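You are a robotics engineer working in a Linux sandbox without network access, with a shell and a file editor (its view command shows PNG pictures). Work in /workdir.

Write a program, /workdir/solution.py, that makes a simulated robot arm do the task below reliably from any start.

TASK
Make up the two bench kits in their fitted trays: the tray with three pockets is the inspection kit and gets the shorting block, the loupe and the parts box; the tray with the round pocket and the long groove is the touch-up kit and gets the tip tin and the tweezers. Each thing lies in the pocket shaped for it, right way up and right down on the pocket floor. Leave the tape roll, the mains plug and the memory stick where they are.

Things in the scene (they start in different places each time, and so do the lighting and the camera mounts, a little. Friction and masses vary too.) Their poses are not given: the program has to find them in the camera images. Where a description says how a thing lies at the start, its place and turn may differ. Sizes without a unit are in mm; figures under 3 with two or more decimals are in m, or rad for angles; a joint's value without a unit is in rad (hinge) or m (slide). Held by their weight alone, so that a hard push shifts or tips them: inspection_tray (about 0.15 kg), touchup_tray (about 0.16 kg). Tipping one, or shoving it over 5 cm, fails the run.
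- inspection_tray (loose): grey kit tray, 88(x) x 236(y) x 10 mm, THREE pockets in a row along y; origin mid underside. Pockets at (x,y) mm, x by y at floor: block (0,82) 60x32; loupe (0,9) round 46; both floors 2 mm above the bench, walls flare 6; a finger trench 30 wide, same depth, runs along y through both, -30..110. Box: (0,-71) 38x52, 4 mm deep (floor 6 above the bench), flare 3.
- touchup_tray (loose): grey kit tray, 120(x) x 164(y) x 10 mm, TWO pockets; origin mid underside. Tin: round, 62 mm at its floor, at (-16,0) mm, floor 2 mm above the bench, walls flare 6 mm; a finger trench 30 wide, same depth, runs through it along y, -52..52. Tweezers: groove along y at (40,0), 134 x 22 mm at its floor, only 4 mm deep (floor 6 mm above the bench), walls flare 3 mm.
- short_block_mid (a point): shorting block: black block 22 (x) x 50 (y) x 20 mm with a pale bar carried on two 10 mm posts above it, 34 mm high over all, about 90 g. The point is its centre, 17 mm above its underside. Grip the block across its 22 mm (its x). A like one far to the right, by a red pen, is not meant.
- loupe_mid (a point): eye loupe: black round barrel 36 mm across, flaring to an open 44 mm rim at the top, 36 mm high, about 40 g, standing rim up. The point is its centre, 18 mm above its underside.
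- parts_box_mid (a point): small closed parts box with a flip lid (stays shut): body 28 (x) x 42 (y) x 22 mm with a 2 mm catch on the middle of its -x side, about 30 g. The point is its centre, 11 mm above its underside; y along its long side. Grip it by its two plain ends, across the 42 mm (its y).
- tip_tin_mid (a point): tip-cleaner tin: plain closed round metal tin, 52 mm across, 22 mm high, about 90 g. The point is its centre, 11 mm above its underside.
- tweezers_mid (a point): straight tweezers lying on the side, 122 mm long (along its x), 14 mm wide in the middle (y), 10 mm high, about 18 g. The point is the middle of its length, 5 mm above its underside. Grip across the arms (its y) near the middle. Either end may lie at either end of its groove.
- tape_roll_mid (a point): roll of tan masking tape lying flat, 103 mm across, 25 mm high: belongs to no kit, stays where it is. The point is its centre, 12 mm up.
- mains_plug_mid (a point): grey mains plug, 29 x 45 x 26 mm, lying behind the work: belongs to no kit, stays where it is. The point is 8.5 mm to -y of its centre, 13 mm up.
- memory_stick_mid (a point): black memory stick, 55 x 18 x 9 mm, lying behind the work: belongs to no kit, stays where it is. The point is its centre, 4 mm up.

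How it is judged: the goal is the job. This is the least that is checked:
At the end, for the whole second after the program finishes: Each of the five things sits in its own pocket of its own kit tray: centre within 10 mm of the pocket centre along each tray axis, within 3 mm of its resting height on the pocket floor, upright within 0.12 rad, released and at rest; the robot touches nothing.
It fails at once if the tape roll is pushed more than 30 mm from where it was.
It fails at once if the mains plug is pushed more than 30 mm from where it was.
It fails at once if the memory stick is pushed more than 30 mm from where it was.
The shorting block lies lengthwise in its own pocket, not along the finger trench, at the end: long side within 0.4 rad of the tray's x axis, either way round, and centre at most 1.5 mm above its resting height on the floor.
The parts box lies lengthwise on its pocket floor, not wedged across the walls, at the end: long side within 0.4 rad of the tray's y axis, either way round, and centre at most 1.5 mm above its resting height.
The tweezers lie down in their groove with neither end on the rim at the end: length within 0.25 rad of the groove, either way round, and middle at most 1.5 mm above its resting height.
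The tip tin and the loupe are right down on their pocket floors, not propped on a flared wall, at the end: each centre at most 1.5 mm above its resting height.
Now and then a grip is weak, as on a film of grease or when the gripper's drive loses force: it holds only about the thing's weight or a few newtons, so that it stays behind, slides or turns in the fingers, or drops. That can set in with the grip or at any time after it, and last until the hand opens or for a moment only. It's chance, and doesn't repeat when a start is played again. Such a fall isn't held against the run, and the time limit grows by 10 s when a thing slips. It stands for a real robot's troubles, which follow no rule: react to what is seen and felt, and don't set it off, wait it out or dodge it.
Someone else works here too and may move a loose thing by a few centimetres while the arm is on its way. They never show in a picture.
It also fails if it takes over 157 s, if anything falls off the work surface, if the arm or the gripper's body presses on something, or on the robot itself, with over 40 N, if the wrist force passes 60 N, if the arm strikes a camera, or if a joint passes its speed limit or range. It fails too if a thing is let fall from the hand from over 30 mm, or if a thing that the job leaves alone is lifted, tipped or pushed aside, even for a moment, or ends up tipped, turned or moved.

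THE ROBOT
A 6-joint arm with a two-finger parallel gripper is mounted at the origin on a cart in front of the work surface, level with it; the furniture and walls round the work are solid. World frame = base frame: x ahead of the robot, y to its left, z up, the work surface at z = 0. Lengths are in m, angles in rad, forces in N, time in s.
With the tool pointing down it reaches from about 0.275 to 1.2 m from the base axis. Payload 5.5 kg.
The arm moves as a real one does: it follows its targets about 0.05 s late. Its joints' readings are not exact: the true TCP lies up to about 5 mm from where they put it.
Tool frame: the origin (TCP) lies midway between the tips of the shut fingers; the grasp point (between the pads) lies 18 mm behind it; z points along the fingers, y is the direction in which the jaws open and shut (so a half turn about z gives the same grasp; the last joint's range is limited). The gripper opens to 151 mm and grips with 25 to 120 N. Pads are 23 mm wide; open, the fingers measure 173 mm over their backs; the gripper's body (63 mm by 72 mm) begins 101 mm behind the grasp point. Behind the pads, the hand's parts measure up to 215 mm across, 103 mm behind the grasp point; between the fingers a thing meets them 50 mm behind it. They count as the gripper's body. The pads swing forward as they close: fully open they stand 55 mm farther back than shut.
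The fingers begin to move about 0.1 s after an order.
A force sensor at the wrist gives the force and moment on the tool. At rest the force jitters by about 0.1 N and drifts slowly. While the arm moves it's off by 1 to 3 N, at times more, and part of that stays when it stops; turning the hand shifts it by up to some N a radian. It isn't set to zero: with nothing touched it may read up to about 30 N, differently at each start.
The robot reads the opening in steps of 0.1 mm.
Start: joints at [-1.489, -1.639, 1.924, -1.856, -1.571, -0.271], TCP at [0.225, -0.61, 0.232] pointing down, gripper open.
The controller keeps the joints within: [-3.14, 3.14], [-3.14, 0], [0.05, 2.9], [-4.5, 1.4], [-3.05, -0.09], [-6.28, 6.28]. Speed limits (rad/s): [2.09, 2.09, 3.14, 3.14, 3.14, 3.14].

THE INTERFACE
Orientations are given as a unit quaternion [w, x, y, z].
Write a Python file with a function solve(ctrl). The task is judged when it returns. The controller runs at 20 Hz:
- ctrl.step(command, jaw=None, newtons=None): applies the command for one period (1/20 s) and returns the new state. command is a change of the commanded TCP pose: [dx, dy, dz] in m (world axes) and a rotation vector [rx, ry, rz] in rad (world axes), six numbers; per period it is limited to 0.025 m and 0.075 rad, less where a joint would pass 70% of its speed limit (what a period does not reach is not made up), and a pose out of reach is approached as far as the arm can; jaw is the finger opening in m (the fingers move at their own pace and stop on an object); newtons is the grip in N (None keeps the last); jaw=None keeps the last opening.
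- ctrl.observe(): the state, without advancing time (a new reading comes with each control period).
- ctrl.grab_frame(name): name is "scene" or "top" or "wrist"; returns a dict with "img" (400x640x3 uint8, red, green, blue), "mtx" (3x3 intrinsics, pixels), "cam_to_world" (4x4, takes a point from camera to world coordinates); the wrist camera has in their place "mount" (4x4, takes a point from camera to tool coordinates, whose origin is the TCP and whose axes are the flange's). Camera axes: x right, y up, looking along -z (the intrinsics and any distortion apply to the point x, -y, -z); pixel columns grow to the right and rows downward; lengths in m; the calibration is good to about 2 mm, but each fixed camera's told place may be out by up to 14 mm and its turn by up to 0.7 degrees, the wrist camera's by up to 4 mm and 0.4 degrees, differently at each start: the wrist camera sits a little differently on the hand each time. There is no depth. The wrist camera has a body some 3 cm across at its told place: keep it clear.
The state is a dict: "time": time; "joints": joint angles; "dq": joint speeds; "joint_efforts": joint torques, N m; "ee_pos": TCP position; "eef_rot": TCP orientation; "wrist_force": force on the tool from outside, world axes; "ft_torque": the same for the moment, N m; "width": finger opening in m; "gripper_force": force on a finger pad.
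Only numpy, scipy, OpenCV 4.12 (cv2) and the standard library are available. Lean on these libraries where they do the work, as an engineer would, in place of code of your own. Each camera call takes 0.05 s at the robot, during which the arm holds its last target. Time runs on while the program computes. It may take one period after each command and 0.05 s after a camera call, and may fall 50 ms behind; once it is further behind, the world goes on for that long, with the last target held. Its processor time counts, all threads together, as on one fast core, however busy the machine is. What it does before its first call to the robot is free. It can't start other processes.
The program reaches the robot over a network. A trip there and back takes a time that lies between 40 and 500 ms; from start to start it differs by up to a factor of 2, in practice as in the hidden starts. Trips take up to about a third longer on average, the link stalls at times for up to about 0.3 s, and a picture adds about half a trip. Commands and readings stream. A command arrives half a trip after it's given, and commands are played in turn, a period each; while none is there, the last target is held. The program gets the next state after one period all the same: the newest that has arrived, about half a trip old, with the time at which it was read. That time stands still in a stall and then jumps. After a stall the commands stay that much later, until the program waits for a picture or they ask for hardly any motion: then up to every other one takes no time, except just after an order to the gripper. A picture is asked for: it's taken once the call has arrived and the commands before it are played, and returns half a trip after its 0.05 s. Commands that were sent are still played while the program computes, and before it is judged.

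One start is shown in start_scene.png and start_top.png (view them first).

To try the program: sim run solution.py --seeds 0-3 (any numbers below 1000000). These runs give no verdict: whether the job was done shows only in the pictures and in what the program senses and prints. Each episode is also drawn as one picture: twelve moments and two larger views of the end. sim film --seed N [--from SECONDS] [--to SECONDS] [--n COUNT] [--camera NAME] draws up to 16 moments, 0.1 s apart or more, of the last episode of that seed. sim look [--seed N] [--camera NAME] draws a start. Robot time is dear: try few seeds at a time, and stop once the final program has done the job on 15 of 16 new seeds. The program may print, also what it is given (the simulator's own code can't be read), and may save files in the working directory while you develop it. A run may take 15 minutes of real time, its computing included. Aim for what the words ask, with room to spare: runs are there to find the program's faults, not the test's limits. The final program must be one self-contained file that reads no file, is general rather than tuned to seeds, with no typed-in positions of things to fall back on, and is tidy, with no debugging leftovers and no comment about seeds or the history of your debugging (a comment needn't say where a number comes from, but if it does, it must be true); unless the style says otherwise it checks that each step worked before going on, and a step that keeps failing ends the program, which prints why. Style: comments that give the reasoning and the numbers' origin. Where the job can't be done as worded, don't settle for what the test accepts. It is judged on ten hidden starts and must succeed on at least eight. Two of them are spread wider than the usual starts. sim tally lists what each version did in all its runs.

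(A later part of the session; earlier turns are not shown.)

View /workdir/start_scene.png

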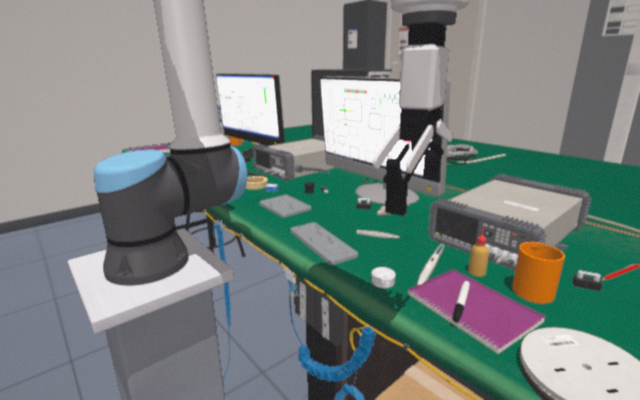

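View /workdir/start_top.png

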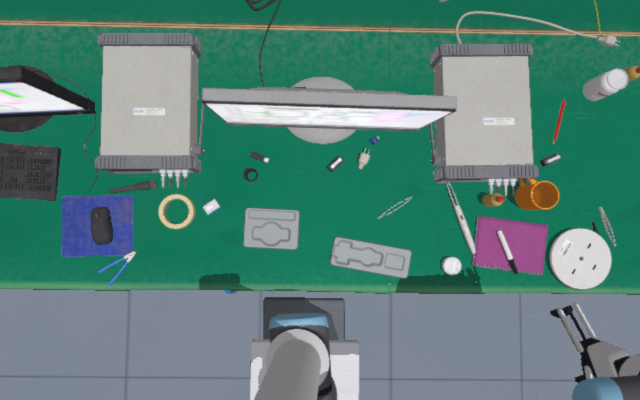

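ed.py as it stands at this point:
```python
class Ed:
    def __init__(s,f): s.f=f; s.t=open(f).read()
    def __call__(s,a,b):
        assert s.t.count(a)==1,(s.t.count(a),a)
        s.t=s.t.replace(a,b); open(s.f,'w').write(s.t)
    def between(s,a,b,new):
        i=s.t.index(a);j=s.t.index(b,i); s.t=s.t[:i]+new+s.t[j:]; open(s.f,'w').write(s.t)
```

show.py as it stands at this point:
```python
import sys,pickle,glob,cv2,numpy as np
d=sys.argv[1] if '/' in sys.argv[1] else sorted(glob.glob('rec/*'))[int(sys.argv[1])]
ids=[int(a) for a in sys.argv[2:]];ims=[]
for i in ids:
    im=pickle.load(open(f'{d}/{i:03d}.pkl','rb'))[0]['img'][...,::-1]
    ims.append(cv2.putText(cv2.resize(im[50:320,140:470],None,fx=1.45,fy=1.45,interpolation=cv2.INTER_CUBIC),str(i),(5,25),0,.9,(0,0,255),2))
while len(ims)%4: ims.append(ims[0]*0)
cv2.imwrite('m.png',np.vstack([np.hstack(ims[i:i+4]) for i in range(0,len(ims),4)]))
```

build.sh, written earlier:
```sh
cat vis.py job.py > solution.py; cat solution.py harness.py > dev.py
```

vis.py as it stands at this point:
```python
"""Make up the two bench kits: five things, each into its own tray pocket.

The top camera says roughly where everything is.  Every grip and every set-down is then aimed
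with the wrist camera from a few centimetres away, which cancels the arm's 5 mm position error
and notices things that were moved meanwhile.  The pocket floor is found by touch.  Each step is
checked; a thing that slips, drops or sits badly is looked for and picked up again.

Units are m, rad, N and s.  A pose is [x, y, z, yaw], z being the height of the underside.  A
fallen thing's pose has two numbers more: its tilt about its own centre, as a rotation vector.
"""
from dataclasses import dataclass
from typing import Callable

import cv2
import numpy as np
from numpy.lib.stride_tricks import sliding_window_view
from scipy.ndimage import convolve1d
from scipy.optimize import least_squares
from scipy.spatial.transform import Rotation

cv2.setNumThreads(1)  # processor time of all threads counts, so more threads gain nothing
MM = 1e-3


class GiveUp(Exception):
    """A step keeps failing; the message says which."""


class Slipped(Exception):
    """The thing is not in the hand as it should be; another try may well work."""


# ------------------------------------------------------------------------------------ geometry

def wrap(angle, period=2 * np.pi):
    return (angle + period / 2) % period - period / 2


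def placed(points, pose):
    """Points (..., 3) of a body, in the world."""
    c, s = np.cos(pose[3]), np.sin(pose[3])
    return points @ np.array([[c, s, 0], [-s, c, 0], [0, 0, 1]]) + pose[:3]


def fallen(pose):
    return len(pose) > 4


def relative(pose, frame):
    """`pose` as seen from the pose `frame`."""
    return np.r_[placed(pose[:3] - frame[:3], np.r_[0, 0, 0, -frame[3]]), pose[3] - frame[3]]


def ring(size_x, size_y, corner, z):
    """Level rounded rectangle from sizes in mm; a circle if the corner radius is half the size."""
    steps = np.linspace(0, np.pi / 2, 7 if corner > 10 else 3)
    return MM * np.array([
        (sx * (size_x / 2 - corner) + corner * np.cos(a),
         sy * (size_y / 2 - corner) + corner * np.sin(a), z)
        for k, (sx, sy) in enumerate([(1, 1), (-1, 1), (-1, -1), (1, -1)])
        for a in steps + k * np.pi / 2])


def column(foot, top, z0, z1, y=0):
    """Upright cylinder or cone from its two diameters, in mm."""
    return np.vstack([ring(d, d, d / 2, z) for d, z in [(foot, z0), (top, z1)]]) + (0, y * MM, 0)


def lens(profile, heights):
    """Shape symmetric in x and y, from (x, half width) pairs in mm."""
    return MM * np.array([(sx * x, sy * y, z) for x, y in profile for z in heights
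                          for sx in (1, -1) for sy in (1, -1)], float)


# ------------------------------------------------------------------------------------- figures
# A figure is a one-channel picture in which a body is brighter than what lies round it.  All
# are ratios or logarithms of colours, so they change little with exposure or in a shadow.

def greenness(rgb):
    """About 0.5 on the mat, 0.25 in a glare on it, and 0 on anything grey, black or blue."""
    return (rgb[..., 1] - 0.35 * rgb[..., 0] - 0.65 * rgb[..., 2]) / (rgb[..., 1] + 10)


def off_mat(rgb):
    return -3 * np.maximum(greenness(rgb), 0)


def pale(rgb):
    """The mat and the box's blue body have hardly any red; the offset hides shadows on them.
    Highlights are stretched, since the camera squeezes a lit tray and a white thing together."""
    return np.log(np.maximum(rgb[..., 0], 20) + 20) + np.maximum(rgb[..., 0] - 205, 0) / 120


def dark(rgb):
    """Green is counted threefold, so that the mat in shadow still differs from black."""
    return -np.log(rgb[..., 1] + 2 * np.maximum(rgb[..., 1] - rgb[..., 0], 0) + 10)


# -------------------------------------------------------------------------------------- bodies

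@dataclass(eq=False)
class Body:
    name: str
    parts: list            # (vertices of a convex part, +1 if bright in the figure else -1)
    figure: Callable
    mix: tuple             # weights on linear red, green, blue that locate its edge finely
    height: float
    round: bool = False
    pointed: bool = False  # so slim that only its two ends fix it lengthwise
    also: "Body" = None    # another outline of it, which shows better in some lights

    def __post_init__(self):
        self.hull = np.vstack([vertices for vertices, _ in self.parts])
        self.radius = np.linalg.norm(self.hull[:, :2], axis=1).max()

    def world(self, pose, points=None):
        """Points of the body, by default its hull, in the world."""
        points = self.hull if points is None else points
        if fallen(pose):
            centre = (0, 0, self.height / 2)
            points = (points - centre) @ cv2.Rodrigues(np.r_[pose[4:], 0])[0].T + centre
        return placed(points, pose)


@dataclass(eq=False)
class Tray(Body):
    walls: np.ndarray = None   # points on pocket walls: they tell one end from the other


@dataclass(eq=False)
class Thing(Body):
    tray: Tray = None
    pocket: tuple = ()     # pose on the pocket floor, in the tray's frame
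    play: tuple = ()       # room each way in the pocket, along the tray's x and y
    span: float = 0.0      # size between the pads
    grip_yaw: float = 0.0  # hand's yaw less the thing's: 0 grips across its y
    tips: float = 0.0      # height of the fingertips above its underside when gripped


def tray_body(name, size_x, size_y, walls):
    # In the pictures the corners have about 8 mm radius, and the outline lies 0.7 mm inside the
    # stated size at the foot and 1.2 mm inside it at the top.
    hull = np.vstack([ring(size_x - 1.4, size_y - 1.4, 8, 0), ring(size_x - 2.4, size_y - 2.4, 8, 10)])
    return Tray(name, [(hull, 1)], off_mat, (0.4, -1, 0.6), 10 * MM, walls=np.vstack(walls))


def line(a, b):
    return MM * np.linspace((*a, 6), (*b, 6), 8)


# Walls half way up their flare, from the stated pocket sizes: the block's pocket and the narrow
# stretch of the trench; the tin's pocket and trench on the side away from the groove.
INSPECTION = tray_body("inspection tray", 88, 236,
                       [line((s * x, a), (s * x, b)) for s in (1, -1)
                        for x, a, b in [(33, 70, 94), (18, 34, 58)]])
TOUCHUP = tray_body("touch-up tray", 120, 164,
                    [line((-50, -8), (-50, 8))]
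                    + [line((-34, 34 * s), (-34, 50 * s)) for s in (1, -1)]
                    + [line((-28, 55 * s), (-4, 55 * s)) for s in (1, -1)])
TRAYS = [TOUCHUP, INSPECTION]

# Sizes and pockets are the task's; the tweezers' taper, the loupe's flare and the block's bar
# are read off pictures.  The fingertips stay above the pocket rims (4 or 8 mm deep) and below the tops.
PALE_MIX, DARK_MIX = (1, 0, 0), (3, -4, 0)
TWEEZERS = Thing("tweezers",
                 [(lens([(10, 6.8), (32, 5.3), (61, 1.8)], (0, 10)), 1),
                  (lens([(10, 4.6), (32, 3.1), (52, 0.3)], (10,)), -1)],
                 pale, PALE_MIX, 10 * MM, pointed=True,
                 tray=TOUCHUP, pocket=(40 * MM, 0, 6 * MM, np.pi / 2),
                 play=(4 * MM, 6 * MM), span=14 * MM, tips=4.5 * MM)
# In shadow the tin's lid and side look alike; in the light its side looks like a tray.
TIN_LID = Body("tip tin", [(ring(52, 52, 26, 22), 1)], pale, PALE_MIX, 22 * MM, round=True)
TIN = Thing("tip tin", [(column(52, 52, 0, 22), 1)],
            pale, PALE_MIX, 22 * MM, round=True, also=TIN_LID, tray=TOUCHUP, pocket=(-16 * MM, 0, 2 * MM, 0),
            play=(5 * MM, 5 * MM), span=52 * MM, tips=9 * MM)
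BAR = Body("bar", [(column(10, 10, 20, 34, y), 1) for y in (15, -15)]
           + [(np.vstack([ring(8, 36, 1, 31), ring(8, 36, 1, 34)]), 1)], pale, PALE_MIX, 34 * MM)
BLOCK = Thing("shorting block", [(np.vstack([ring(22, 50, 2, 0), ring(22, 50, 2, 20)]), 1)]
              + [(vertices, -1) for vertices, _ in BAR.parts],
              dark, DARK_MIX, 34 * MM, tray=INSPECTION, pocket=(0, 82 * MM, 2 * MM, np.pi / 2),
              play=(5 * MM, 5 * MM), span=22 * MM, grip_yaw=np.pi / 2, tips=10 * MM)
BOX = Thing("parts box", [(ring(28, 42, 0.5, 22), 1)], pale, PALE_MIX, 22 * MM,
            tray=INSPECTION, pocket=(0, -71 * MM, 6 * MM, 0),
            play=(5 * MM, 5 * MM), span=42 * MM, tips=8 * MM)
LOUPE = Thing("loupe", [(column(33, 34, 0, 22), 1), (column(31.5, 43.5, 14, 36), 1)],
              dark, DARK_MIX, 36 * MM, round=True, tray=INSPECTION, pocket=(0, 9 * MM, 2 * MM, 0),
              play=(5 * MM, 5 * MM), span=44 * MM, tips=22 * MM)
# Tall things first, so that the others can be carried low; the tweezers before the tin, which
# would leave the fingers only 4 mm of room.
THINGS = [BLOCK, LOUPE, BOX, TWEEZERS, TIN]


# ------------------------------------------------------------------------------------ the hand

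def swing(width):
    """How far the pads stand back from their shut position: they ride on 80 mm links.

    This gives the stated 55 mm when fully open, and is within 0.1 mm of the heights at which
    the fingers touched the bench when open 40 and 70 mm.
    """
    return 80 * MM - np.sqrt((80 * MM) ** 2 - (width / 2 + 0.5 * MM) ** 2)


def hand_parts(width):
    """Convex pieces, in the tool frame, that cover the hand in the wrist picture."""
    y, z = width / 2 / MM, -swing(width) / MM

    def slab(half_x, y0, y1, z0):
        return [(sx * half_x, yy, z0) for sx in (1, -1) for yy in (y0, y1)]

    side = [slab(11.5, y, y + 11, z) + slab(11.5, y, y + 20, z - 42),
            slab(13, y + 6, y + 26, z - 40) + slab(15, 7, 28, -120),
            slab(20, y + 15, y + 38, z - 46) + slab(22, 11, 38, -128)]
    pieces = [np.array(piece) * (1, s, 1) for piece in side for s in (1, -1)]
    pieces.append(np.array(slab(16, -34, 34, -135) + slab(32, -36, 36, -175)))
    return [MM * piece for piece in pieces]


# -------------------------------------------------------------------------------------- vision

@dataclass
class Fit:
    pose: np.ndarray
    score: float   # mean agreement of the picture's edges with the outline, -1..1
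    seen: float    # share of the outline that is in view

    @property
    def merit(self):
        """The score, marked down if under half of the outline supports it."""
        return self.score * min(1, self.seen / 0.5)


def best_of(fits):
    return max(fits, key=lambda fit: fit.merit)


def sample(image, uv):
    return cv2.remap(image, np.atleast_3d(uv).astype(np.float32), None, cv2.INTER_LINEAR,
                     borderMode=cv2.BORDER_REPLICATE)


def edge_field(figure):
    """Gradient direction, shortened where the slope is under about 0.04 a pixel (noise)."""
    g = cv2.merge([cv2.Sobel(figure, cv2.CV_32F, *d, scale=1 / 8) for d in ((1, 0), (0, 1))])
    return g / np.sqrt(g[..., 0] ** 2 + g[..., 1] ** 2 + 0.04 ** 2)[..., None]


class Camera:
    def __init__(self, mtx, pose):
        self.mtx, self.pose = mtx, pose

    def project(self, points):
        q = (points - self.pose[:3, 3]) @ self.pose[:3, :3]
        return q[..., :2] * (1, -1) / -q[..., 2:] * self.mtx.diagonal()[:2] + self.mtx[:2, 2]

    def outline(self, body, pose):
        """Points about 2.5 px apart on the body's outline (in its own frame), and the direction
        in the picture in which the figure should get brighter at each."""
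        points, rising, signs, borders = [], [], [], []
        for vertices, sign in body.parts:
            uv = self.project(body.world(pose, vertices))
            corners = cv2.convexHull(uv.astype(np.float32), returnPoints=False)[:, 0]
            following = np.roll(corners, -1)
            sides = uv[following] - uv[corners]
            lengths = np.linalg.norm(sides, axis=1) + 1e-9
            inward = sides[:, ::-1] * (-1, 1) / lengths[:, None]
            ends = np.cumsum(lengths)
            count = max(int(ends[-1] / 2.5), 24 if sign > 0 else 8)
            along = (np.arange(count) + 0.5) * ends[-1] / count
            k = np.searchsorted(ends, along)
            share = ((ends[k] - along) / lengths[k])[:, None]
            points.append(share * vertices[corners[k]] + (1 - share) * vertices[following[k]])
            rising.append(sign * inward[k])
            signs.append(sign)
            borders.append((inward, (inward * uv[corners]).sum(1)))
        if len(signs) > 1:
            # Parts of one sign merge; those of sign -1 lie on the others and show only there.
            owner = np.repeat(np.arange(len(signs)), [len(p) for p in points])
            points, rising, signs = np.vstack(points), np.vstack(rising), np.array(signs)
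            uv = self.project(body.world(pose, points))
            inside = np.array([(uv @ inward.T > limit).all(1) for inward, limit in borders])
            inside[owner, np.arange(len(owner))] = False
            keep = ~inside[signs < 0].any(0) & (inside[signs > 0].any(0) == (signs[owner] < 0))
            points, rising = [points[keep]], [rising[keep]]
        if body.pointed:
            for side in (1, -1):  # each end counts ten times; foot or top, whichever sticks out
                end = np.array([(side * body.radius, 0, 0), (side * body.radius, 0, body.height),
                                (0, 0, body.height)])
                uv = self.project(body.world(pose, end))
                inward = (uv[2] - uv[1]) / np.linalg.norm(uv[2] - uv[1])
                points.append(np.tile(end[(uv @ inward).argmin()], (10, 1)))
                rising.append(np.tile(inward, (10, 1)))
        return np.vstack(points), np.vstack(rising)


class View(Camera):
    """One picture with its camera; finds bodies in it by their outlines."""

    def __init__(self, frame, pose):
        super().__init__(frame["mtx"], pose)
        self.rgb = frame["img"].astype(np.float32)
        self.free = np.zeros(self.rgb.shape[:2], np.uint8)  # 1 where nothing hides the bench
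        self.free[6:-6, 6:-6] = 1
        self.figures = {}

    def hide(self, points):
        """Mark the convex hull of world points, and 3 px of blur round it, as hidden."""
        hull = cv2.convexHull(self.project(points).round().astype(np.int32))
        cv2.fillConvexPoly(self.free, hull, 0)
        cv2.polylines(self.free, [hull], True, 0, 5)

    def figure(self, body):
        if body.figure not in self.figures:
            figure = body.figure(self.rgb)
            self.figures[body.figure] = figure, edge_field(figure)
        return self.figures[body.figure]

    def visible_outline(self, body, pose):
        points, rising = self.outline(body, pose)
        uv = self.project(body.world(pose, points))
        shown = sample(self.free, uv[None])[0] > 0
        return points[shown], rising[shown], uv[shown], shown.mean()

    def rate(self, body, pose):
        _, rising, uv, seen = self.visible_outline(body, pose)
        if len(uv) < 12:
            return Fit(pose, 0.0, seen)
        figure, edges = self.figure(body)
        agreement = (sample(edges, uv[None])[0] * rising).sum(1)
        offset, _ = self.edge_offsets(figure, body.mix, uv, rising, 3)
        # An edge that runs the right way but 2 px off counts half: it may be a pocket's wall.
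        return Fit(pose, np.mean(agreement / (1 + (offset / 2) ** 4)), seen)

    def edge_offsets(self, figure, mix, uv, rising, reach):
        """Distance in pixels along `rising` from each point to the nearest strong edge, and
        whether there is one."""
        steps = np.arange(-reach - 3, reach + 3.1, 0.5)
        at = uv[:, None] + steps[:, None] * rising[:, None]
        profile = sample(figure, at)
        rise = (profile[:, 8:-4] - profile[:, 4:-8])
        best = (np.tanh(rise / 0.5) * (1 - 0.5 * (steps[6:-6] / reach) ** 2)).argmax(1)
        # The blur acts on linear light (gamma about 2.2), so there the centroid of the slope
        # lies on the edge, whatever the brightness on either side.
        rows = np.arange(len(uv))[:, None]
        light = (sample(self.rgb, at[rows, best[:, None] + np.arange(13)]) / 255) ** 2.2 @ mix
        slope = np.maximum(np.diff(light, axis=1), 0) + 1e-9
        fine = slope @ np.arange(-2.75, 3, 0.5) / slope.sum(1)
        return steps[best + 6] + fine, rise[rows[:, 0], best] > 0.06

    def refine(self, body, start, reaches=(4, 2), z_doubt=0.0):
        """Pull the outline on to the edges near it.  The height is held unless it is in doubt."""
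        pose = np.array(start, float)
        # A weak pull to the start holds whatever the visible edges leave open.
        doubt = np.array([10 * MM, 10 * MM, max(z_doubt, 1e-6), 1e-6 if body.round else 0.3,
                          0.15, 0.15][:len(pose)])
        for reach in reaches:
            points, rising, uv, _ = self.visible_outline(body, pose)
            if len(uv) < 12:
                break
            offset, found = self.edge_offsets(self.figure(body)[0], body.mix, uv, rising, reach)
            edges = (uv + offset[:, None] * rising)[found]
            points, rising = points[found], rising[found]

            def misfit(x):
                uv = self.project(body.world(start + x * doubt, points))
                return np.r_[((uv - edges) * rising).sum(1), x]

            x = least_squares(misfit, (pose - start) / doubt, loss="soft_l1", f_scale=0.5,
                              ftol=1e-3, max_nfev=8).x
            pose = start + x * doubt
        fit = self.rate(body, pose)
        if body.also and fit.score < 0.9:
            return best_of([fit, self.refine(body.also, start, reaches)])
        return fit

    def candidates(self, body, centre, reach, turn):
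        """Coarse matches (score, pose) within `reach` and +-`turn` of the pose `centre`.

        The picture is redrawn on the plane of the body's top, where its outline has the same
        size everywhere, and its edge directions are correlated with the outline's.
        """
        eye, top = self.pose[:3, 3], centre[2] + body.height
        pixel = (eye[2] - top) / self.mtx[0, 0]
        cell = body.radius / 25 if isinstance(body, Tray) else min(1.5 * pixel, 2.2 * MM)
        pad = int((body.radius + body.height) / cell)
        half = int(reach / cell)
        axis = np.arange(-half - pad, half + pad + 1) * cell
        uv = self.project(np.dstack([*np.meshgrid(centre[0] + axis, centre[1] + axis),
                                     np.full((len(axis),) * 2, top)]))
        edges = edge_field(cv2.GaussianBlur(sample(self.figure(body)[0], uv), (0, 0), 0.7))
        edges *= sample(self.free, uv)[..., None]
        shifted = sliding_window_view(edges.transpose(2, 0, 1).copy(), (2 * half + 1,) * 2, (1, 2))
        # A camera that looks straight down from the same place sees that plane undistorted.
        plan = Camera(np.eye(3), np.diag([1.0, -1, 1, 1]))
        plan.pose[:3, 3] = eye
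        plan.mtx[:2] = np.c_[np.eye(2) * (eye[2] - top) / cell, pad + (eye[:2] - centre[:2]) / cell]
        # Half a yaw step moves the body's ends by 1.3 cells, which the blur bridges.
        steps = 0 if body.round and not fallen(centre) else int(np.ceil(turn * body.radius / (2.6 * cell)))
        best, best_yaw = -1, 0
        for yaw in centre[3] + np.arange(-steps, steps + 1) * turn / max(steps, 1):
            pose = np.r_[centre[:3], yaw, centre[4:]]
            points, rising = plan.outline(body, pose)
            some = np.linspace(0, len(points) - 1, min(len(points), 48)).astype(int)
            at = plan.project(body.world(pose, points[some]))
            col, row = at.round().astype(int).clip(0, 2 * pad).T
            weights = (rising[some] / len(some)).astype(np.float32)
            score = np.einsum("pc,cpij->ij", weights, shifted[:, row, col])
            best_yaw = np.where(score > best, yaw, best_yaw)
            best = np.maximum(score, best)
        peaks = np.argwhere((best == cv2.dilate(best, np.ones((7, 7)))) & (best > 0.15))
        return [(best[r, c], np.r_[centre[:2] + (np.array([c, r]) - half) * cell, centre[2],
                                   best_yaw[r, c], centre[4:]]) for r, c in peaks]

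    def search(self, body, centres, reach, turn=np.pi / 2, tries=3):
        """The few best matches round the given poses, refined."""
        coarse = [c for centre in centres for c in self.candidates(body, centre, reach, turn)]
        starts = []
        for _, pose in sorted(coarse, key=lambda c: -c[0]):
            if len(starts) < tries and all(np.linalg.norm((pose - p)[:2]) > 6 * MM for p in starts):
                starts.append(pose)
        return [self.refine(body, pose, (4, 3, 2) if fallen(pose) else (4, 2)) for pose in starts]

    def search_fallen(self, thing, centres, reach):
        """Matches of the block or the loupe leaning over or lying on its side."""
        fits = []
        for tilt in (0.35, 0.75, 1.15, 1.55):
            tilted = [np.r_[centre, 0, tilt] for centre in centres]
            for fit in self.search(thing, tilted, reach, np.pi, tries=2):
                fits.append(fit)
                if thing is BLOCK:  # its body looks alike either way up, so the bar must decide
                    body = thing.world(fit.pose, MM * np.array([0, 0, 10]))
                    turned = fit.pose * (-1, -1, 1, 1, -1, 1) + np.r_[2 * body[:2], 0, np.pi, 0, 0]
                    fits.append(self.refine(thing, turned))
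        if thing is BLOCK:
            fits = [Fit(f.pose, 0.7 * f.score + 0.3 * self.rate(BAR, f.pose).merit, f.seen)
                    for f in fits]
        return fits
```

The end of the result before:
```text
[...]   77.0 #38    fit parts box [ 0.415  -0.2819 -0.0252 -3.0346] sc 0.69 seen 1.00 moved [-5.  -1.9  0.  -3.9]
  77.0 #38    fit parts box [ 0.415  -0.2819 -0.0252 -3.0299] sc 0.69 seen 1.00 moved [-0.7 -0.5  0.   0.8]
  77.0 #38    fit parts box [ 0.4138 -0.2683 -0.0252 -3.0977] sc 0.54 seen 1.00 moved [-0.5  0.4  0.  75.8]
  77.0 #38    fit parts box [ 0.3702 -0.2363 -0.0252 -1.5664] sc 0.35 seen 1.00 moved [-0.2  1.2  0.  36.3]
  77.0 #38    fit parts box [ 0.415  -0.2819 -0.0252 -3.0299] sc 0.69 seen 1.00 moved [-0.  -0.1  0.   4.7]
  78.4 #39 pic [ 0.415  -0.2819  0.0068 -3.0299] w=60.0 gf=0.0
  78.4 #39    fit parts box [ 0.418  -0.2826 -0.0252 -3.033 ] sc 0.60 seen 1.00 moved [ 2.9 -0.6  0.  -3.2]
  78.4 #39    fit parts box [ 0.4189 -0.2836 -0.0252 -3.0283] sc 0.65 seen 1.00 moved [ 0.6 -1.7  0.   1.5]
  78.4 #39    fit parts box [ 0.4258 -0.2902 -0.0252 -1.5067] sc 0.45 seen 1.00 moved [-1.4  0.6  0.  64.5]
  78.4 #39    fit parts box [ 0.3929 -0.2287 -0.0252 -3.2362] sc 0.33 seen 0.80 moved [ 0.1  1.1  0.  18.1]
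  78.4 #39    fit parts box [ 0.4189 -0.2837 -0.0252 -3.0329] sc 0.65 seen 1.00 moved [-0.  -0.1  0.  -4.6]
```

```bash
cd /workdir; python3 - <<'E'
from ed import Ed
r=Ed('vis.py')
r("""        self.hull = np.vstack([vertices for vertices, _ in self.parts])
""","""        foot = self.parts[0][0] * (1, 1, 0)  # the box is recognised by its lid alone
        self.hull = np.vstack([foot, *(vertices for vertices, _ in self.parts)])
""")
E
sh build.sh; grep -E 'pic|SAY|feel|closed' rec/1799230225_d5cad59d/log.txt | sed -n '7,42p' | cut -c1-120; sim film --seed 7 --from 18 --to 33 --n 12 --camera scene; python3 show.py rec/1799230225_d5cad59d 8 9 10 11 20 21 22 23
```

View /workdir/m.png

```text
  11.2 #6 pic [ 0.5663 -0.1051  0.0334 -4.3071] w=20.1 gf=25.6
  13.0 #7 pic [ 0.454  -0.0326  0.0334 -3.2094] w=0.0 gf=0.0
  13.5 #7 SAY shorting block: dropped on the way
  15.4 #8 pic [ 0.5097 -0.0685  0.0714 -3.7536] w=40.0 gf=0.0
  15.4 #8 SAY shorting block: lies badly, standing it on the mat first
  21.0 #9 pic [ 0.5485 -0.0523  0.0414  0.8094] w=68.0 gf=0.0
  22.3 #9 closed 48.9
  28.7 #10 pic [ 0.56   -0.1     0.0192 -1.5708] w=48.9 gf=26.1
  30.6 #10 feel True at 0.0144 lowest (np.float64(0.0061590615885933064),)
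  35.4 #11 pic [ 0.56   -0.1     0.0714 -1.5708] w=40.0 gf=0.0
  38.2 #12 pic [ 0.5614 -0.0825  0.0404 -3.1384] w=40.0 gf=0.0
  39.4 #12 closed 20.1
  40.4 #13 pic [ 0.5627 -0.084   0.0334 -3.1276] w=20.1 gf=25.6
  41.8 #14 pic [ 0.4546 -0.0342  0.0334 -3.2166] w=20.1 gf=25.6
  44.0 #14 feel True at 0.0086 lowest (np.float64(0.0046819308471338335),)
  44.0 #14 SAY shorting block: floor felt +0.9 mm from its expected height
  46.0 #15 pic [ 0.4548 -0.0335  0.0714 -3.2162] w=40.0 gf=0.0
  46.0 #15 SAY shorting block: in its pocket, -0.0, -0.3 mm and +0.00 rad off centre
  47.8 #16 pic [ 0.3484 -0.3706  0.0714 -3.2168] w=62.1 gf=0.0
  48.8 #17 pic [ 0.3455 -0.3745  0.0424 -3.2168] w=62.1 gf=0.0
  50.0 #17 closed 40.0
  50.9 #18 pic [ 0.3457 -0.3745  0.0392 -3.2168] w=40.0 gf=25.4
  53.4 #19 pic [ 0.4499 -0.1051  0.0393 -3.2168] w=1.2 gf=16.6
  54.1 #19 feel True at 0.0391 lowest (np.float64(0.02328130274366503),)
  54.8 #19 SAY loupe: dropped on the way
  56.2 #20 pic [ 0.4499 -0.1051  0.0715 -3.2168] w=62.1 gf=0.0
  56.2 #20 SAY loupe: lies badly, standing it on the mat first
  59.1 #21 pic [ 0.4483 -0.1177  0.0557 -4.7895] w=61.5 gf=0.0
  60.8 #21 closed 35.8
  67.7 #22 pic [ 0.56   -0.2     0.0182 -1.5708] w=35.8 gf=25.0
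  70.0 #22 feel True at 0.0125 lowest (np.float64(0.005217659553900774),)
  74.4 #23 pic [ 0.56   -0.2     0.0714 -1.5708] w=62.1 gf=0.0
  75.8 #24 pic [ 0.5642 -0.1829  0.0424 -1.6456] w=62.1 gf=0.0
  77.0 #24 closed 40.1
  78.0 #25 pic [ 0.5643 -0.183   0.0392 -1.6456] w=40.6 gf=17.3
  80.0 #26 pic [ 0.449  -0.1064  0.0393 -3.2164] w=40.6 gf=17.3
picture: /workdir/pics/part_0_7.png
```

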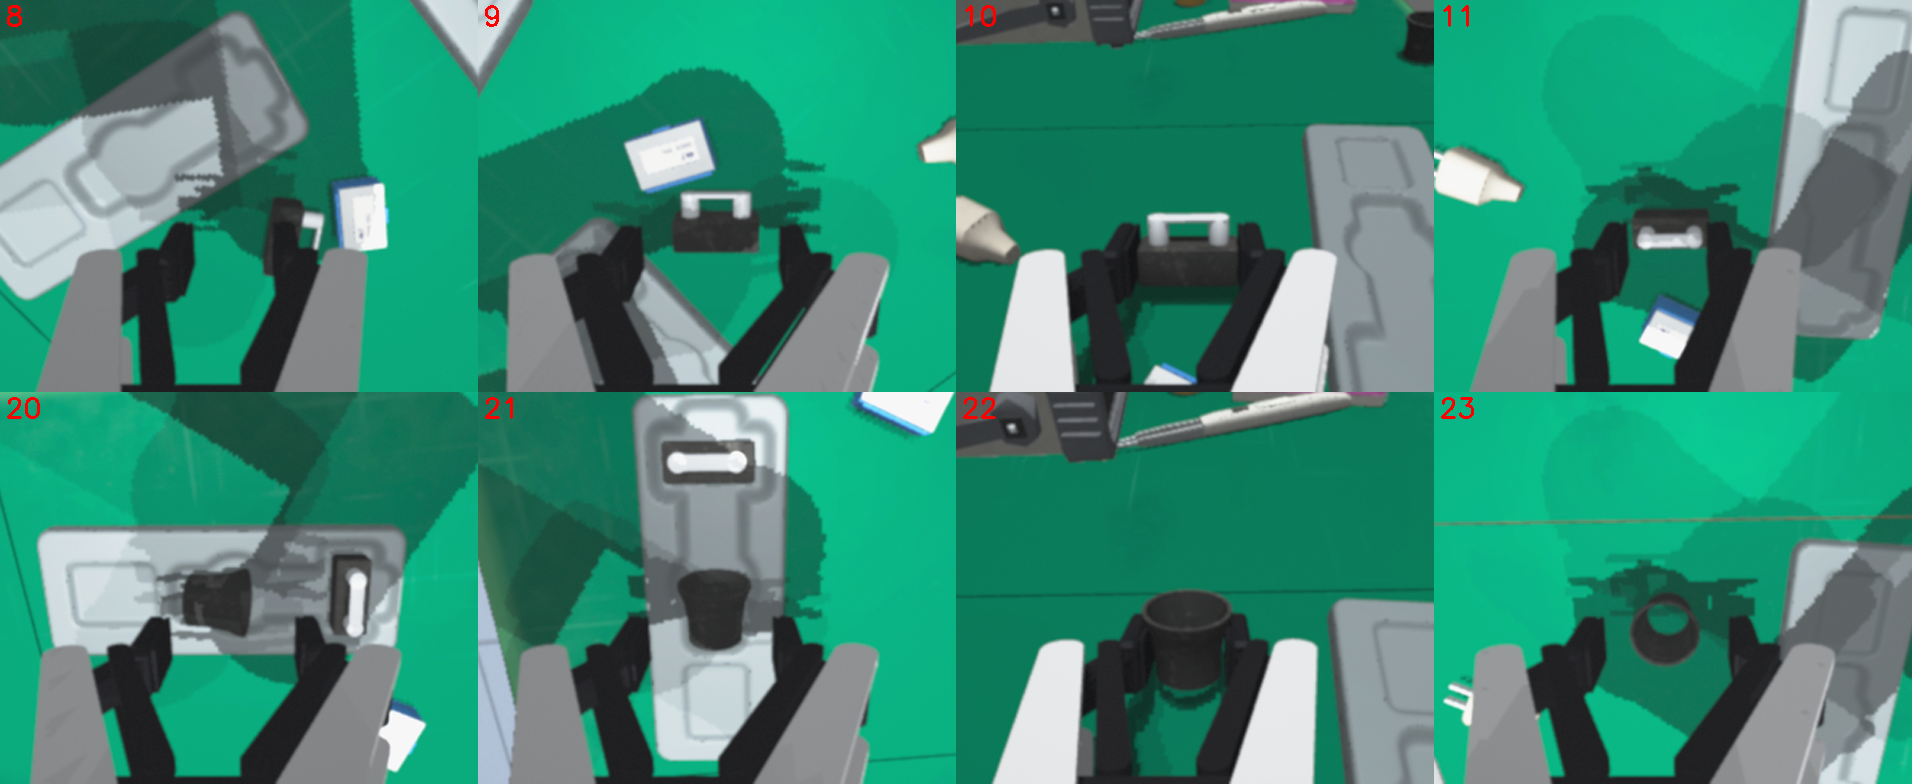

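```bash
cd /workdir && sh build.sh && wc -l vis.py job.py && cat vis.py
```

```bash
cd /workdir && sed -n 1,420p job.py
```

```bash
cd /workdir && sed -n '421,$p' job.py; cat drop.py harness.py ends.py build.sh; sim tally
```

```text
  438 vis.py
  800 job.py
 1238 total
"""Make up the two bench kits: five things, each into its own tray pocket.

The top camera says roughly where everything is.  Every grip and every set-down is then aimed
with the wrist camera from a few centimetres away, which cancels the arm's 5 mm position error
and notices things that were moved meanwhile.  The pocket floor is found by touch.  Each step is
checked; a thing that slips, drops or sits badly is looked for and picked up again.

Units are m, rad, N and s.  A pose is [x, y, z, yaw], z being the height of the underside.  A
fallen thing's pose has two numbers more: its tilt about its own centre, as a rotation vector.
"""
from dataclasses import dataclass
from typing import Callable

import cv2
import numpy as np
from numpy.lib.stride_tricks import sliding_window_view
from scipy.ndimage import convolve1d
from scipy.optimize import least_squares
from scipy.spatial.transform import Rotation

cv2.setNumThreads(1)  # processor time of all threads counts, so more threads gain nothing
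MM = 1e-3


class GiveUp(Exception):
    """A step keeps failing; the message says which."""


class Slipped(Exception):
    """The thing is not in the hand as it should be; another try may well work."""


# ------------------------------------------------------------------------------------ geometry

def wrap(angle, period=2 * np.pi):
    return (angle + period / 2) % period - period / 2


def placed(points, pose):
    """Points (..., 3) of a body, in the world."""
    c, s = np.cos(pose[3]), np.sin(pose[3])
    return points @ np.array([[c, s, 0], [-s, c, 0], [0, 0, 1]]) + pose[:3]


def fallen(pose):
    return len(pose) > 4


def relative(pose, frame):
    """`pose` as seen from the pose `frame`."""
    return np.r_[placed(pose[:3] - frame[:3], np.r_[0, 0, 0, -frame[3]]), pose[3] - frame[3]]


def ring(size_x, size_y, corner, z):
    """Level rounded rectangle from sizes in mm; a circle if the corner radius is half the size."""
    steps = np.linspace(0, np.pi / 2, 7 if corner > 10 else 3)
    return MM * np.array([
        (sx * (size_x / 2 - corner) + corner * np.cos(a),
         sy * (size_y / 2 - corner) + corner * np.sin(a), z)
        for k, (sx, sy) in enumerate([(1, 1), (-1, 1), (-1, -1), (1, -1)])
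        for a in steps + k * np.pi / 2])


def column(foot, top, z0, z1, y=0):
    """Upright cylinder or cone from its two diameters, in mm."""
    return np.vstack([ring(d, d, d / 2, z) for d, z in [(foot, z0), (top, z1)]]) + (0, y * MM, 0)


def lens(profile, heights):
    """Shape symmetric in x and y, from (x, half width) pairs in mm."""
    return MM * np.array([(sx * x, sy * y, z) for x, y in profile for z in heights
                          for sx in (1, -1) for sy in (1, -1)], float)


# ------------------------------------------------------------------------------------- figures
# A figure is a one-channel picture in which a body is brighter than what lies round it.  All
# are ratios or logarithms of colours, so they change little with exposure or in a shadow.

def greenness(rgb):
    """About 0.5 on the mat, 0.25 in a glare on it, and 0 on anything grey, black or blue."""
    return (rgb[..., 1] - 0.35 * rgb[..., 0] - 0.65 * rgb[..., 2]) / (rgb[..., 1] + 10)


def off_mat(rgb):
    return -3 * np.maximum(greenness(rgb), 0)


def pale(rgb):
    """The mat and the box's blue body have hardly any red; the offset hides shadows on them.
    Highlights are stretched, since the camera squeezes a lit tray and a white thing together."""
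    return np.log(np.maximum(rgb[..., 0], 20) + 20) + np.maximum(rgb[..., 0] - 205, 0) / 120


def dark(rgb):
    """Green is counted threefold, so that the mat in shadow still differs from black."""
    return -np.log(rgb[..., 1] + 2 * np.maximum(rgb[..., 1] - rgb[..., 0], 0) + 10)


# -------------------------------------------------------------------------------------- bodies

@dataclass(eq=False)
class Body:
    name: str
    parts: list            # (vertices of a convex part, +1 if bright in the figure else -1)
    figure: Callable
    mix: tuple             # weights on linear red, green, blue that locate its edge finely
    height: float
    round: bool = False
    pointed: bool = False  # so slim that only its two ends fix it lengthwise
    also: "Body" = None    # another outline of it, which shows better in some lights

    def __post_init__(self):
        foot = self.parts[0][0] * (1, 1, 0)  # the box is recognised by its lid alone
        self.hull = np.vstack([foot, *(vertices for vertices, _ in self.parts)])
        self.radius = np.linalg.norm(self.hull[:, :2], axis=1).max()

    def world(self, pose, points=None):
        """Points of the body, by default its hull, in the world."""
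        points = self.hull if points is None else points
        if fallen(pose):
            centre = (0, 0, self.height / 2)
            points = (points - centre) @ cv2.Rodrigues(np.r_[pose[4:], 0])[0].T + centre
        return placed(points, pose)


@dataclass(eq=False)
class Tray(Body):
    walls: np.ndarray = None   # points on pocket walls: they tell one end from the other


@dataclass(eq=False)
class Thing(Body):
    tray: Tray = None
    pocket: tuple = ()     # pose on the pocket floor, in the tray's frame
    play: tuple = ()       # room each way in the pocket, along the tray's x and y
    span: float = 0.0      # size between the pads
    grip_yaw: float = 0.0  # hand's yaw less the thing's: 0 grips across its y
    tips: float = 0.0      # height of the fingertips above its underside when gripped


def tray_body(name, size_x, size_y, walls):
    # In the pictures the corners have about 8 mm radius, and the outline lies 0.7 mm inside the
    # stated size at the foot and 1.2 mm inside it at the top.
    hull = np.vstack([ring(size_x - 1.4, size_y - 1.4, 8, 0), ring(size_x - 2.4, size_y - 2.4, 8, 10)])
    return Tray(name, [(hull, 1)], off_mat, (0.4, -1, 0.6), 10 * MM, walls=np.vstack(walls))


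def line(a, b):
    return MM * np.linspace((*a, 6), (*b, 6), 8)


# Walls half way up their flare, from the stated pocket sizes: the block's pocket and the narrow
# stretch of the trench; the tin's pocket and trench on the side away from the groove.
INSPECTION = tray_body("inspection tray", 88, 236,
                       [line((s * x, a), (s * x, b)) for s in (1, -1)
                        for x, a, b in [(33, 70, 94), (18, 34, 58)]])
TOUCHUP = tray_body("touch-up tray", 120, 164,
                    [line((-50, -8), (-50, 8))]
                    + [line((-34, 34 * s), (-34, 50 * s)) for s in (1, -1)]
                    + [line((-28, 55 * s), (-4, 55 * s)) for s in (1, -1)])
TRAYS = [TOUCHUP, INSPECTION]

# Sizes and pockets are the task's; the tweezers' taper, the loupe's flare and the block's bar
# are read off pictures.  The fingertips stay above the pocket rims (4 or 8 mm deep) and below the tops.
PALE_MIX, DARK_MIX = (1, 0, 0), (3, -4, 0)
TWEEZERS = Thing("tweezers",
                 [(lens([(10, 6.8), (32, 5.3), (61, 1.8)], (0, 10)), 1),
                  (lens([(10, 4.6), (32, 3.1), (52, 0.3)], (10,)), -1)],
                 pale, PALE_MIX, 10 * MM, pointed=True,
                 tray=TOUCHUP, pocket=(40 * MM, 0, 6 * MM, np.pi / 2),
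                 play=(4 * MM, 6 * MM), span=14 * MM, tips=4.5 * MM)
# In shadow the tin's lid and side look alike; in the light its side looks like a tray.
TIN_LID = Body("tip tin", [(ring(52, 52, 26, 22), 1)], pale, PALE_MIX, 22 * MM, round=True)
TIN = Thing("tip tin", [(column(52, 52, 0, 22), 1)],
            pale, PALE_MIX, 22 * MM, round=True, also=TIN_LID, tray=TOUCHUP, pocket=(-16 * MM, 0, 2 * MM, 0),
            play=(5 * MM, 5 * MM), span=52 * MM, tips=9 * MM)
BAR = Body("bar", [(column(10, 10, 20, 34, y), 1) for y in (15, -15)]
           + [(np.vstack([ring(8, 36, 1, 31), ring(8, 36, 1, 34)]), 1)], pale, PALE_MIX, 34 * MM)
BLOCK = Thing("shorting block", [(np.vstack([ring(22, 50, 2, 0), ring(22, 50, 2, 20)]), 1)]
              + [(vertices, -1) for vertices, _ in BAR.parts],
              dark, DARK_MIX, 34 * MM, tray=INSPECTION, pocket=(0, 82 * MM, 2 * MM, np.pi / 2),
              play=(5 * MM, 5 * MM), span=22 * MM, grip_yaw=np.pi / 2, tips=10 * MM)
BOX = Thing("parts box", [(ring(28, 42, 0.5, 22), 1)], pale, PALE_MIX, 22 * MM,
            tray=INSPECTION, pocket=(0, -71 * MM, 6 * MM, 0),
            play=(5 * MM, 5 * MM), span=42 * MM, tips=8 * MM)
LOUPE = Thing("loupe", [(column(33, 34, 0, 22), 1), (column(31.5, 43.5, 14, 36), 1)],
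              dark, DARK_MIX, 36 * MM, round=True, tray=INSPECTION, pocket=(0, 9 * MM, 2 * MM, 0),
              play=(5 * MM, 5 * MM), span=44 * MM, tips=22 * MM)
# Tall things first, so that the others can be carried low; the tweezers before the tin, which
# would leave the fingers only 4 mm of room.
THINGS = [BLOCK, LOUPE, BOX, TWEEZERS, TIN]


# ------------------------------------------------------------------------------------ the hand

def swing(width):
    """How far the pads stand back from their shut position: they ride on 80 mm links.

    This gives the stated 55 mm when fully open, and is within 0.1 mm of the heights at which
    the fingers touched the bench when open 40 and 70 mm.
    """
    return 80 * MM - np.sqrt((80 * MM) ** 2 - (width / 2 + 0.5 * MM) ** 2)


def hand_parts(width):
    """Convex pieces, in the tool frame, that cover the hand in the wrist picture."""
    y, z = width / 2 / MM, -swing(width) / MM

    def slab(half_x, y0, y1, z0):
        return [(sx * half_x, yy, z0) for sx in (1, -1) for yy in (y0, y1)]

    side = [slab(11.5, y, y + 11, z) + slab(11.5, y, y + 20, z - 42),
            slab(13, y + 6, y + 26, z - 40) + slab(15, 7, 28, -120),
            slab(20, y + 15, y + 38, z - 46) + slab(22, 11, 38, -128)]
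    pieces = [np.array(piece) * (1, s, 1) for piece in side for s in (1, -1)]
    pieces.append(np.array(slab(16, -34, 34, -135) + slab(32, -36, 36, -175)))
    return [MM * piece for piece in pieces]


# -------------------------------------------------------------------------------------- vision

@dataclass
class Fit:
    pose: np.ndarray
    score: float   # mean agreement of the picture's edges with the outline, -1..1
    seen: float    # share of the outline that is in view

    @property
    def merit(self):
        """The score, marked down if under half of the outline supports it."""
        return self.score * min(1, self.seen / 0.5)


def best_of(fits):
    return max(fits, key=lambda fit: fit.merit)


def sample(image, uv):
    return cv2.remap(image, np.atleast_3d(uv).astype(np.float32), None, cv2.INTER_LINEAR,
                     borderMode=cv2.BORDER_REPLICATE)


def edge_field(figure):
    """Gradient direction, shortened where the slope is under about 0.04 a pixel (noise)."""
    g = cv2.merge([cv2.Sobel(figure, cv2.CV_32F, *d, scale=1 / 8) for d in ((1, 0), (0, 1))])
    return g / np.sqrt(g[..., 0] ** 2 + g[..., 1] ** 2 + 0.04 ** 2)[..., None]


class Camera:
    def __init__(self, mtx, pose):
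        self.mtx, self.pose = mtx, pose

    def project(self, points):
        q = (points - self.pose[:3, 3]) @ self.pose[:3, :3]
        return q[..., :2] * (1, -1) / -q[..., 2:] * self.mtx.diagonal()[:2] + self.mtx[:2, 2]

    def outline(self, body, pose):
        """Points about 2.5 px apart on the body's outline (in its own frame), and the direction
        in the picture in which the figure should get brighter at each."""
        points, rising, signs, borders = [], [], [], []
        for vertices, sign in body.parts:
            uv = self.project(body.world(pose, vertices))
            corners = cv2.convexHull(uv.astype(np.float32), returnPoints=False)[:, 0]
            following = np.roll(corners, -1)
            sides = uv[following] - uv[corners]
            lengths = np.linalg.norm(sides, axis=1) + 1e-9
            inward = sides[:, ::-1] * (-1, 1) / lengths[:, None]
            ends = np.cumsum(lengths)
            count = max(int(ends[-1] / 2.5), 24 if sign > 0 else 8)
            along = (np.arange(count) + 0.5) * ends[-1] / count
            k = np.searchsorted(ends, along)
            share = ((ends[k] - along) / lengths[k])[:, None]
            points.append(share * vertices[corners[k]] + (1 - share) * vertices[following[k]])
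            rising.append(sign * inward[k])
            signs.append(sign)
            borders.append((inward, (inward * uv[corners]).sum(1)))
        if len(signs) > 1:
            # Parts of one sign merge; those of sign -1 lie on the others and show only there.
            owner = np.repeat(np.arange(len(signs)), [len(p) for p in points])
            points, rising, signs = np.vstack(points), np.vstack(rising), np.array(signs)
            uv = self.project(body.world(pose, points))
            inside = np.array([(uv @ inward.T > limit).all(1) for inward, limit in borders])
            inside[owner, np.arange(len(owner))] = False
            keep = ~inside[signs < 0].any(0) & (inside[signs > 0].any(0) == (signs[owner] < 0))
            points, rising = [points[keep]], [rising[keep]]
        if body.pointed:
            for side in (1, -1):  # each end counts ten times; foot or top, whichever sticks out
                end = np.array([(side * body.radius, 0, 0), (side * body.radius, 0, body.height),
                                (0, 0, body.height)])
                uv = self.project(body.world(pose, end))
                inward = (uv[2] - uv[1]) / np.linalg.norm(uv[2] - uv[1])
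                points.append(np.tile(end[(uv @ inward).argmin()], (10, 1)))
                rising.append(np.tile(inward, (10, 1)))
        return np.vstack(points), np.vstack(rising)


class View(Camera):
    """One picture with its camera; finds bodies in it by their outlines."""

    def __init__(self, frame, pose):
        super().__init__(frame["mtx"], pose)
        self.rgb = frame["img"].astype(np.float32)
        self.free = np.zeros(self.rgb.shape[:2], np.uint8)  # 1 where nothing hides the bench
        self.free[6:-6, 6:-6] = 1
        self.figures = {}

    def hide(self, points):
        """Mark the convex hull of world points, and 3 px of blur round it, as hidden."""
        hull = cv2.convexHull(self.project(points).round().astype(np.int32))
        cv2.fillConvexPoly(self.free, hull, 0)
        cv2.polylines(self.free, [hull], True, 0, 5)

    def figure(self, body):
        if body.figure not in self.figures:
            figure = body.figure(self.rgb)
            self.figures[body.figure] = figure, edge_field(figure)
        return self.figures[body.figure]

    def visible_outline(self, body, pose):
        points, rising = self.outline(body, pose)
        uv = self.project(body.world(pose, points))
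        shown = sample(self.free, uv[None])[0] > 0
        return points[shown], rising[shown], uv[shown], shown.mean()

    def rate(self, body, pose):
        _, rising, uv, seen = self.visible_outline(body, pose)
        if len(uv) < 12:
            return Fit(pose, 0.0, seen)
        figure, edges = self.figure(body)
        agreement = (sample(edges, uv[None])[0] * rising).sum(1)
        offset, _ = self.edge_offsets(figure, body.mix, uv, rising, 3)
        # An edge that runs the right way but 2 px off counts half: it may be a pocket's wall.
        return Fit(pose, np.mean(agreement / (1 + (offset / 2) ** 4)), seen)

    def edge_offsets(self, figure, mix, uv, rising, reach):
        """Distance in pixels along `rising` from each point to the nearest strong edge, and
        whether there is one."""
        steps = np.arange(-reach - 3, reach + 3.1, 0.5)
        at = uv[:, None] + steps[:, None] * rising[:, None]
        profile = sample(figure, at)
        rise = (profile[:, 8:-4] - profile[:, 4:-8])
        best = (np.tanh(rise / 0.5) * (1 - 0.5 * (steps[6:-6] / reach) ** 2)).argmax(1)
        # The blur acts on linear light (gamma about 2.2), so there the centroid of the slope
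        # lies on the edge, whatever the brightness on either side.
        rows = np.arange(len(uv))[:, None]
        light = (sample(self.rgb, at[rows, best[:, None] + np.arange(13)]) / 255) ** 2.2 @ mix
        slope = np.maximum(np.diff(light, axis=1), 0) + 1e-9
        fine = slope @ np.arange(-2.75, 3, 0.5) / slope.sum(1)
        return steps[best + 6] + fine, rise[rows[:, 0], best] > 0.06

    def refine(self, body, start, reaches=(4, 2), z_doubt=0.0):
        """Pull the outline on to the edges near it.  The height is held unless it is in doubt."""
        pose = np.array(start, float)
        # A weak pull to the start holds whatever the visible edges leave open.
        doubt = np.array([10 * MM, 10 * MM, max(z_doubt, 1e-6), 1e-6 if body.round else 0.3,
                          0.15, 0.15][:len(pose)])
        for reach in reaches:
            points, rising, uv, _ = self.visible_outline(body, pose)
            if len(uv) < 12:
                break
            offset, found = self.edge_offsets(self.figure(body)[0], body.mix, uv, rising, reach)
            edges = (uv + offset[:, None] * rising)[found]
            points, rising = points[found], rising[found]

            def misfit(x):
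                uv = self.project(body.world(start + x * doubt, points))
                return np.r_[((uv - edges) * rising).sum(1), x]

            x = least_squares(misfit, (pose - start) / doubt, loss="soft_l1", f_scale=0.5,
                              ftol=1e-3, max_nfev=8).x
            pose = start + x * doubt
        fit = self.rate(body, pose)
        if body.also and fit.score < 0.9:
            return best_of([fit, self.refine(body.also, start, reaches)])
        return fit

    def candidates(self, body, centre, reach, turn):
        """Coarse matches (score, pose) within `reach` and +-`turn` of the pose `centre`.

        The picture is redrawn on the plane of the body's top, where its outline has the same
        size everywhere, and its edge directions are correlated with the outline's.
        """
        eye, top = self.pose[:3, 3], centre[2] + body.height
        pixel = (eye[2] - top) / self.mtx[0, 0]
        cell = body.radius / 25 if isinstance(body, Tray) else min(1.5 * pixel, 2.2 * MM)
        pad = int((body.radius + body.height) / cell)
        half = int(reach / cell)
        axis = np.arange(-half - pad, half + pad + 1) * cell
        uv = self.project(np.dstack([*np.meshgrid(centre[0] + axis, centre[1] + axis),
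                                     np.full((len(axis),) * 2, top)]))
        edges = edge_field(cv2.GaussianBlur(sample(self.figure(body)[0], uv), (0, 0), 0.7))
        edges *= sample(self.free, uv)[..., None]
        shifted = sliding_window_view(edges.transpose(2, 0, 1).copy(), (2 * half + 1,) * 2, (1, 2))
        # A camera that looks straight down from the same place sees that plane undistorted.
        plan = Camera(np.eye(3), np.diag([1.0, -1, 1, 1]))
        plan.pose[:3, 3] = eye
        plan.mtx[:2] = np.c_[np.eye(2) * (eye[2] - top) / cell, pad + (eye[:2] - centre[:2]) / cell]
        # Half a yaw step moves the body's ends by 1.3 cells, which the blur bridges.
        steps = 0 if body.round and not fallen(centre) else int(np.ceil(turn * body.radius / (2.6 * cell)))
        best, best_yaw = -1, 0
        for yaw in centre[3] + np.arange(-steps, steps + 1) * turn / max(steps, 1):
            pose = np.r_[centre[:3], yaw, centre[4:]]
            points, rising = plan.outline(body, pose)
            some = np.linspace(0, len(points) - 1, min(len(points), 48)).astype(int)
            at = plan.project(body.world(pose, points[some]))
            col, row = at.round().astype(int).clip(0, 2 * pad).T
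            weights = (rising[some] / len(some)).astype(np.float32)
            score = np.einsum("pc,cpij->ij", weights, shifted[:, row, col])
            best_yaw = np.where(score > best, yaw, best_yaw)
            best = np.maximum(score, best)
        peaks = np.argwhere((best == cv2.dilate(best, np.ones((7, 7)))) & (best > 0.15))
        return [(best[r, c], np.r_[centre[:2] + (np.array([c, r]) - half) * cell, centre[2],
                                   best_yaw[r, c], centre[4:]]) for r, c in peaks]

    def search(self, body, centres, reach, turn=np.pi / 2, tries=3):
        """The few best matches round the given poses, refined."""
        coarse = [c for centre in centres for c in self.candidates(body, centre, reach, turn)]
        starts = []
        for _, pose in sorted(coarse, key=lambda c: -c[0]):
            if len(starts) < tries and all(np.linalg.norm((pose - p)[:2]) > 6 * MM for p in starts):
                starts.append(pose)
        return [self.refine(body, pose, (4, 3, 2) if fallen(pose) else (4, 2)) for pose in starts]

    def search_fallen(self, thing, centres, reach):
        """Matches of the block or the loupe leaning over or lying on its side."""
        fits = []
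        for tilt in (0.35, 0.75, 1.15, 1.55):
            tilted = [np.r_[centre, 0, tilt] for centre in centres]
            for fit in self.search(thing, tilted, reach, np.pi, tries=2):
                fits.append(fit)
                if thing is BLOCK:  # its body looks alike either way up, so the bar must decide
                    body = thing.world(fit.pose, MM * np.array([0, 0, 10]))
                    turned = fit.pose * (-1, -1, 1, 1, -1, 1) + np.r_[2 * body[:2], 0, np.pi, 0, 0]
                    fits.append(self.refine(thing, turned))
        if thing is BLOCK:
            fits = [Fit(f.pose, 0.7 * f.score + 0.3 * self.rate(BAR, f.pose).merit, f.seen)
                    for f in fits]
        return fits
```

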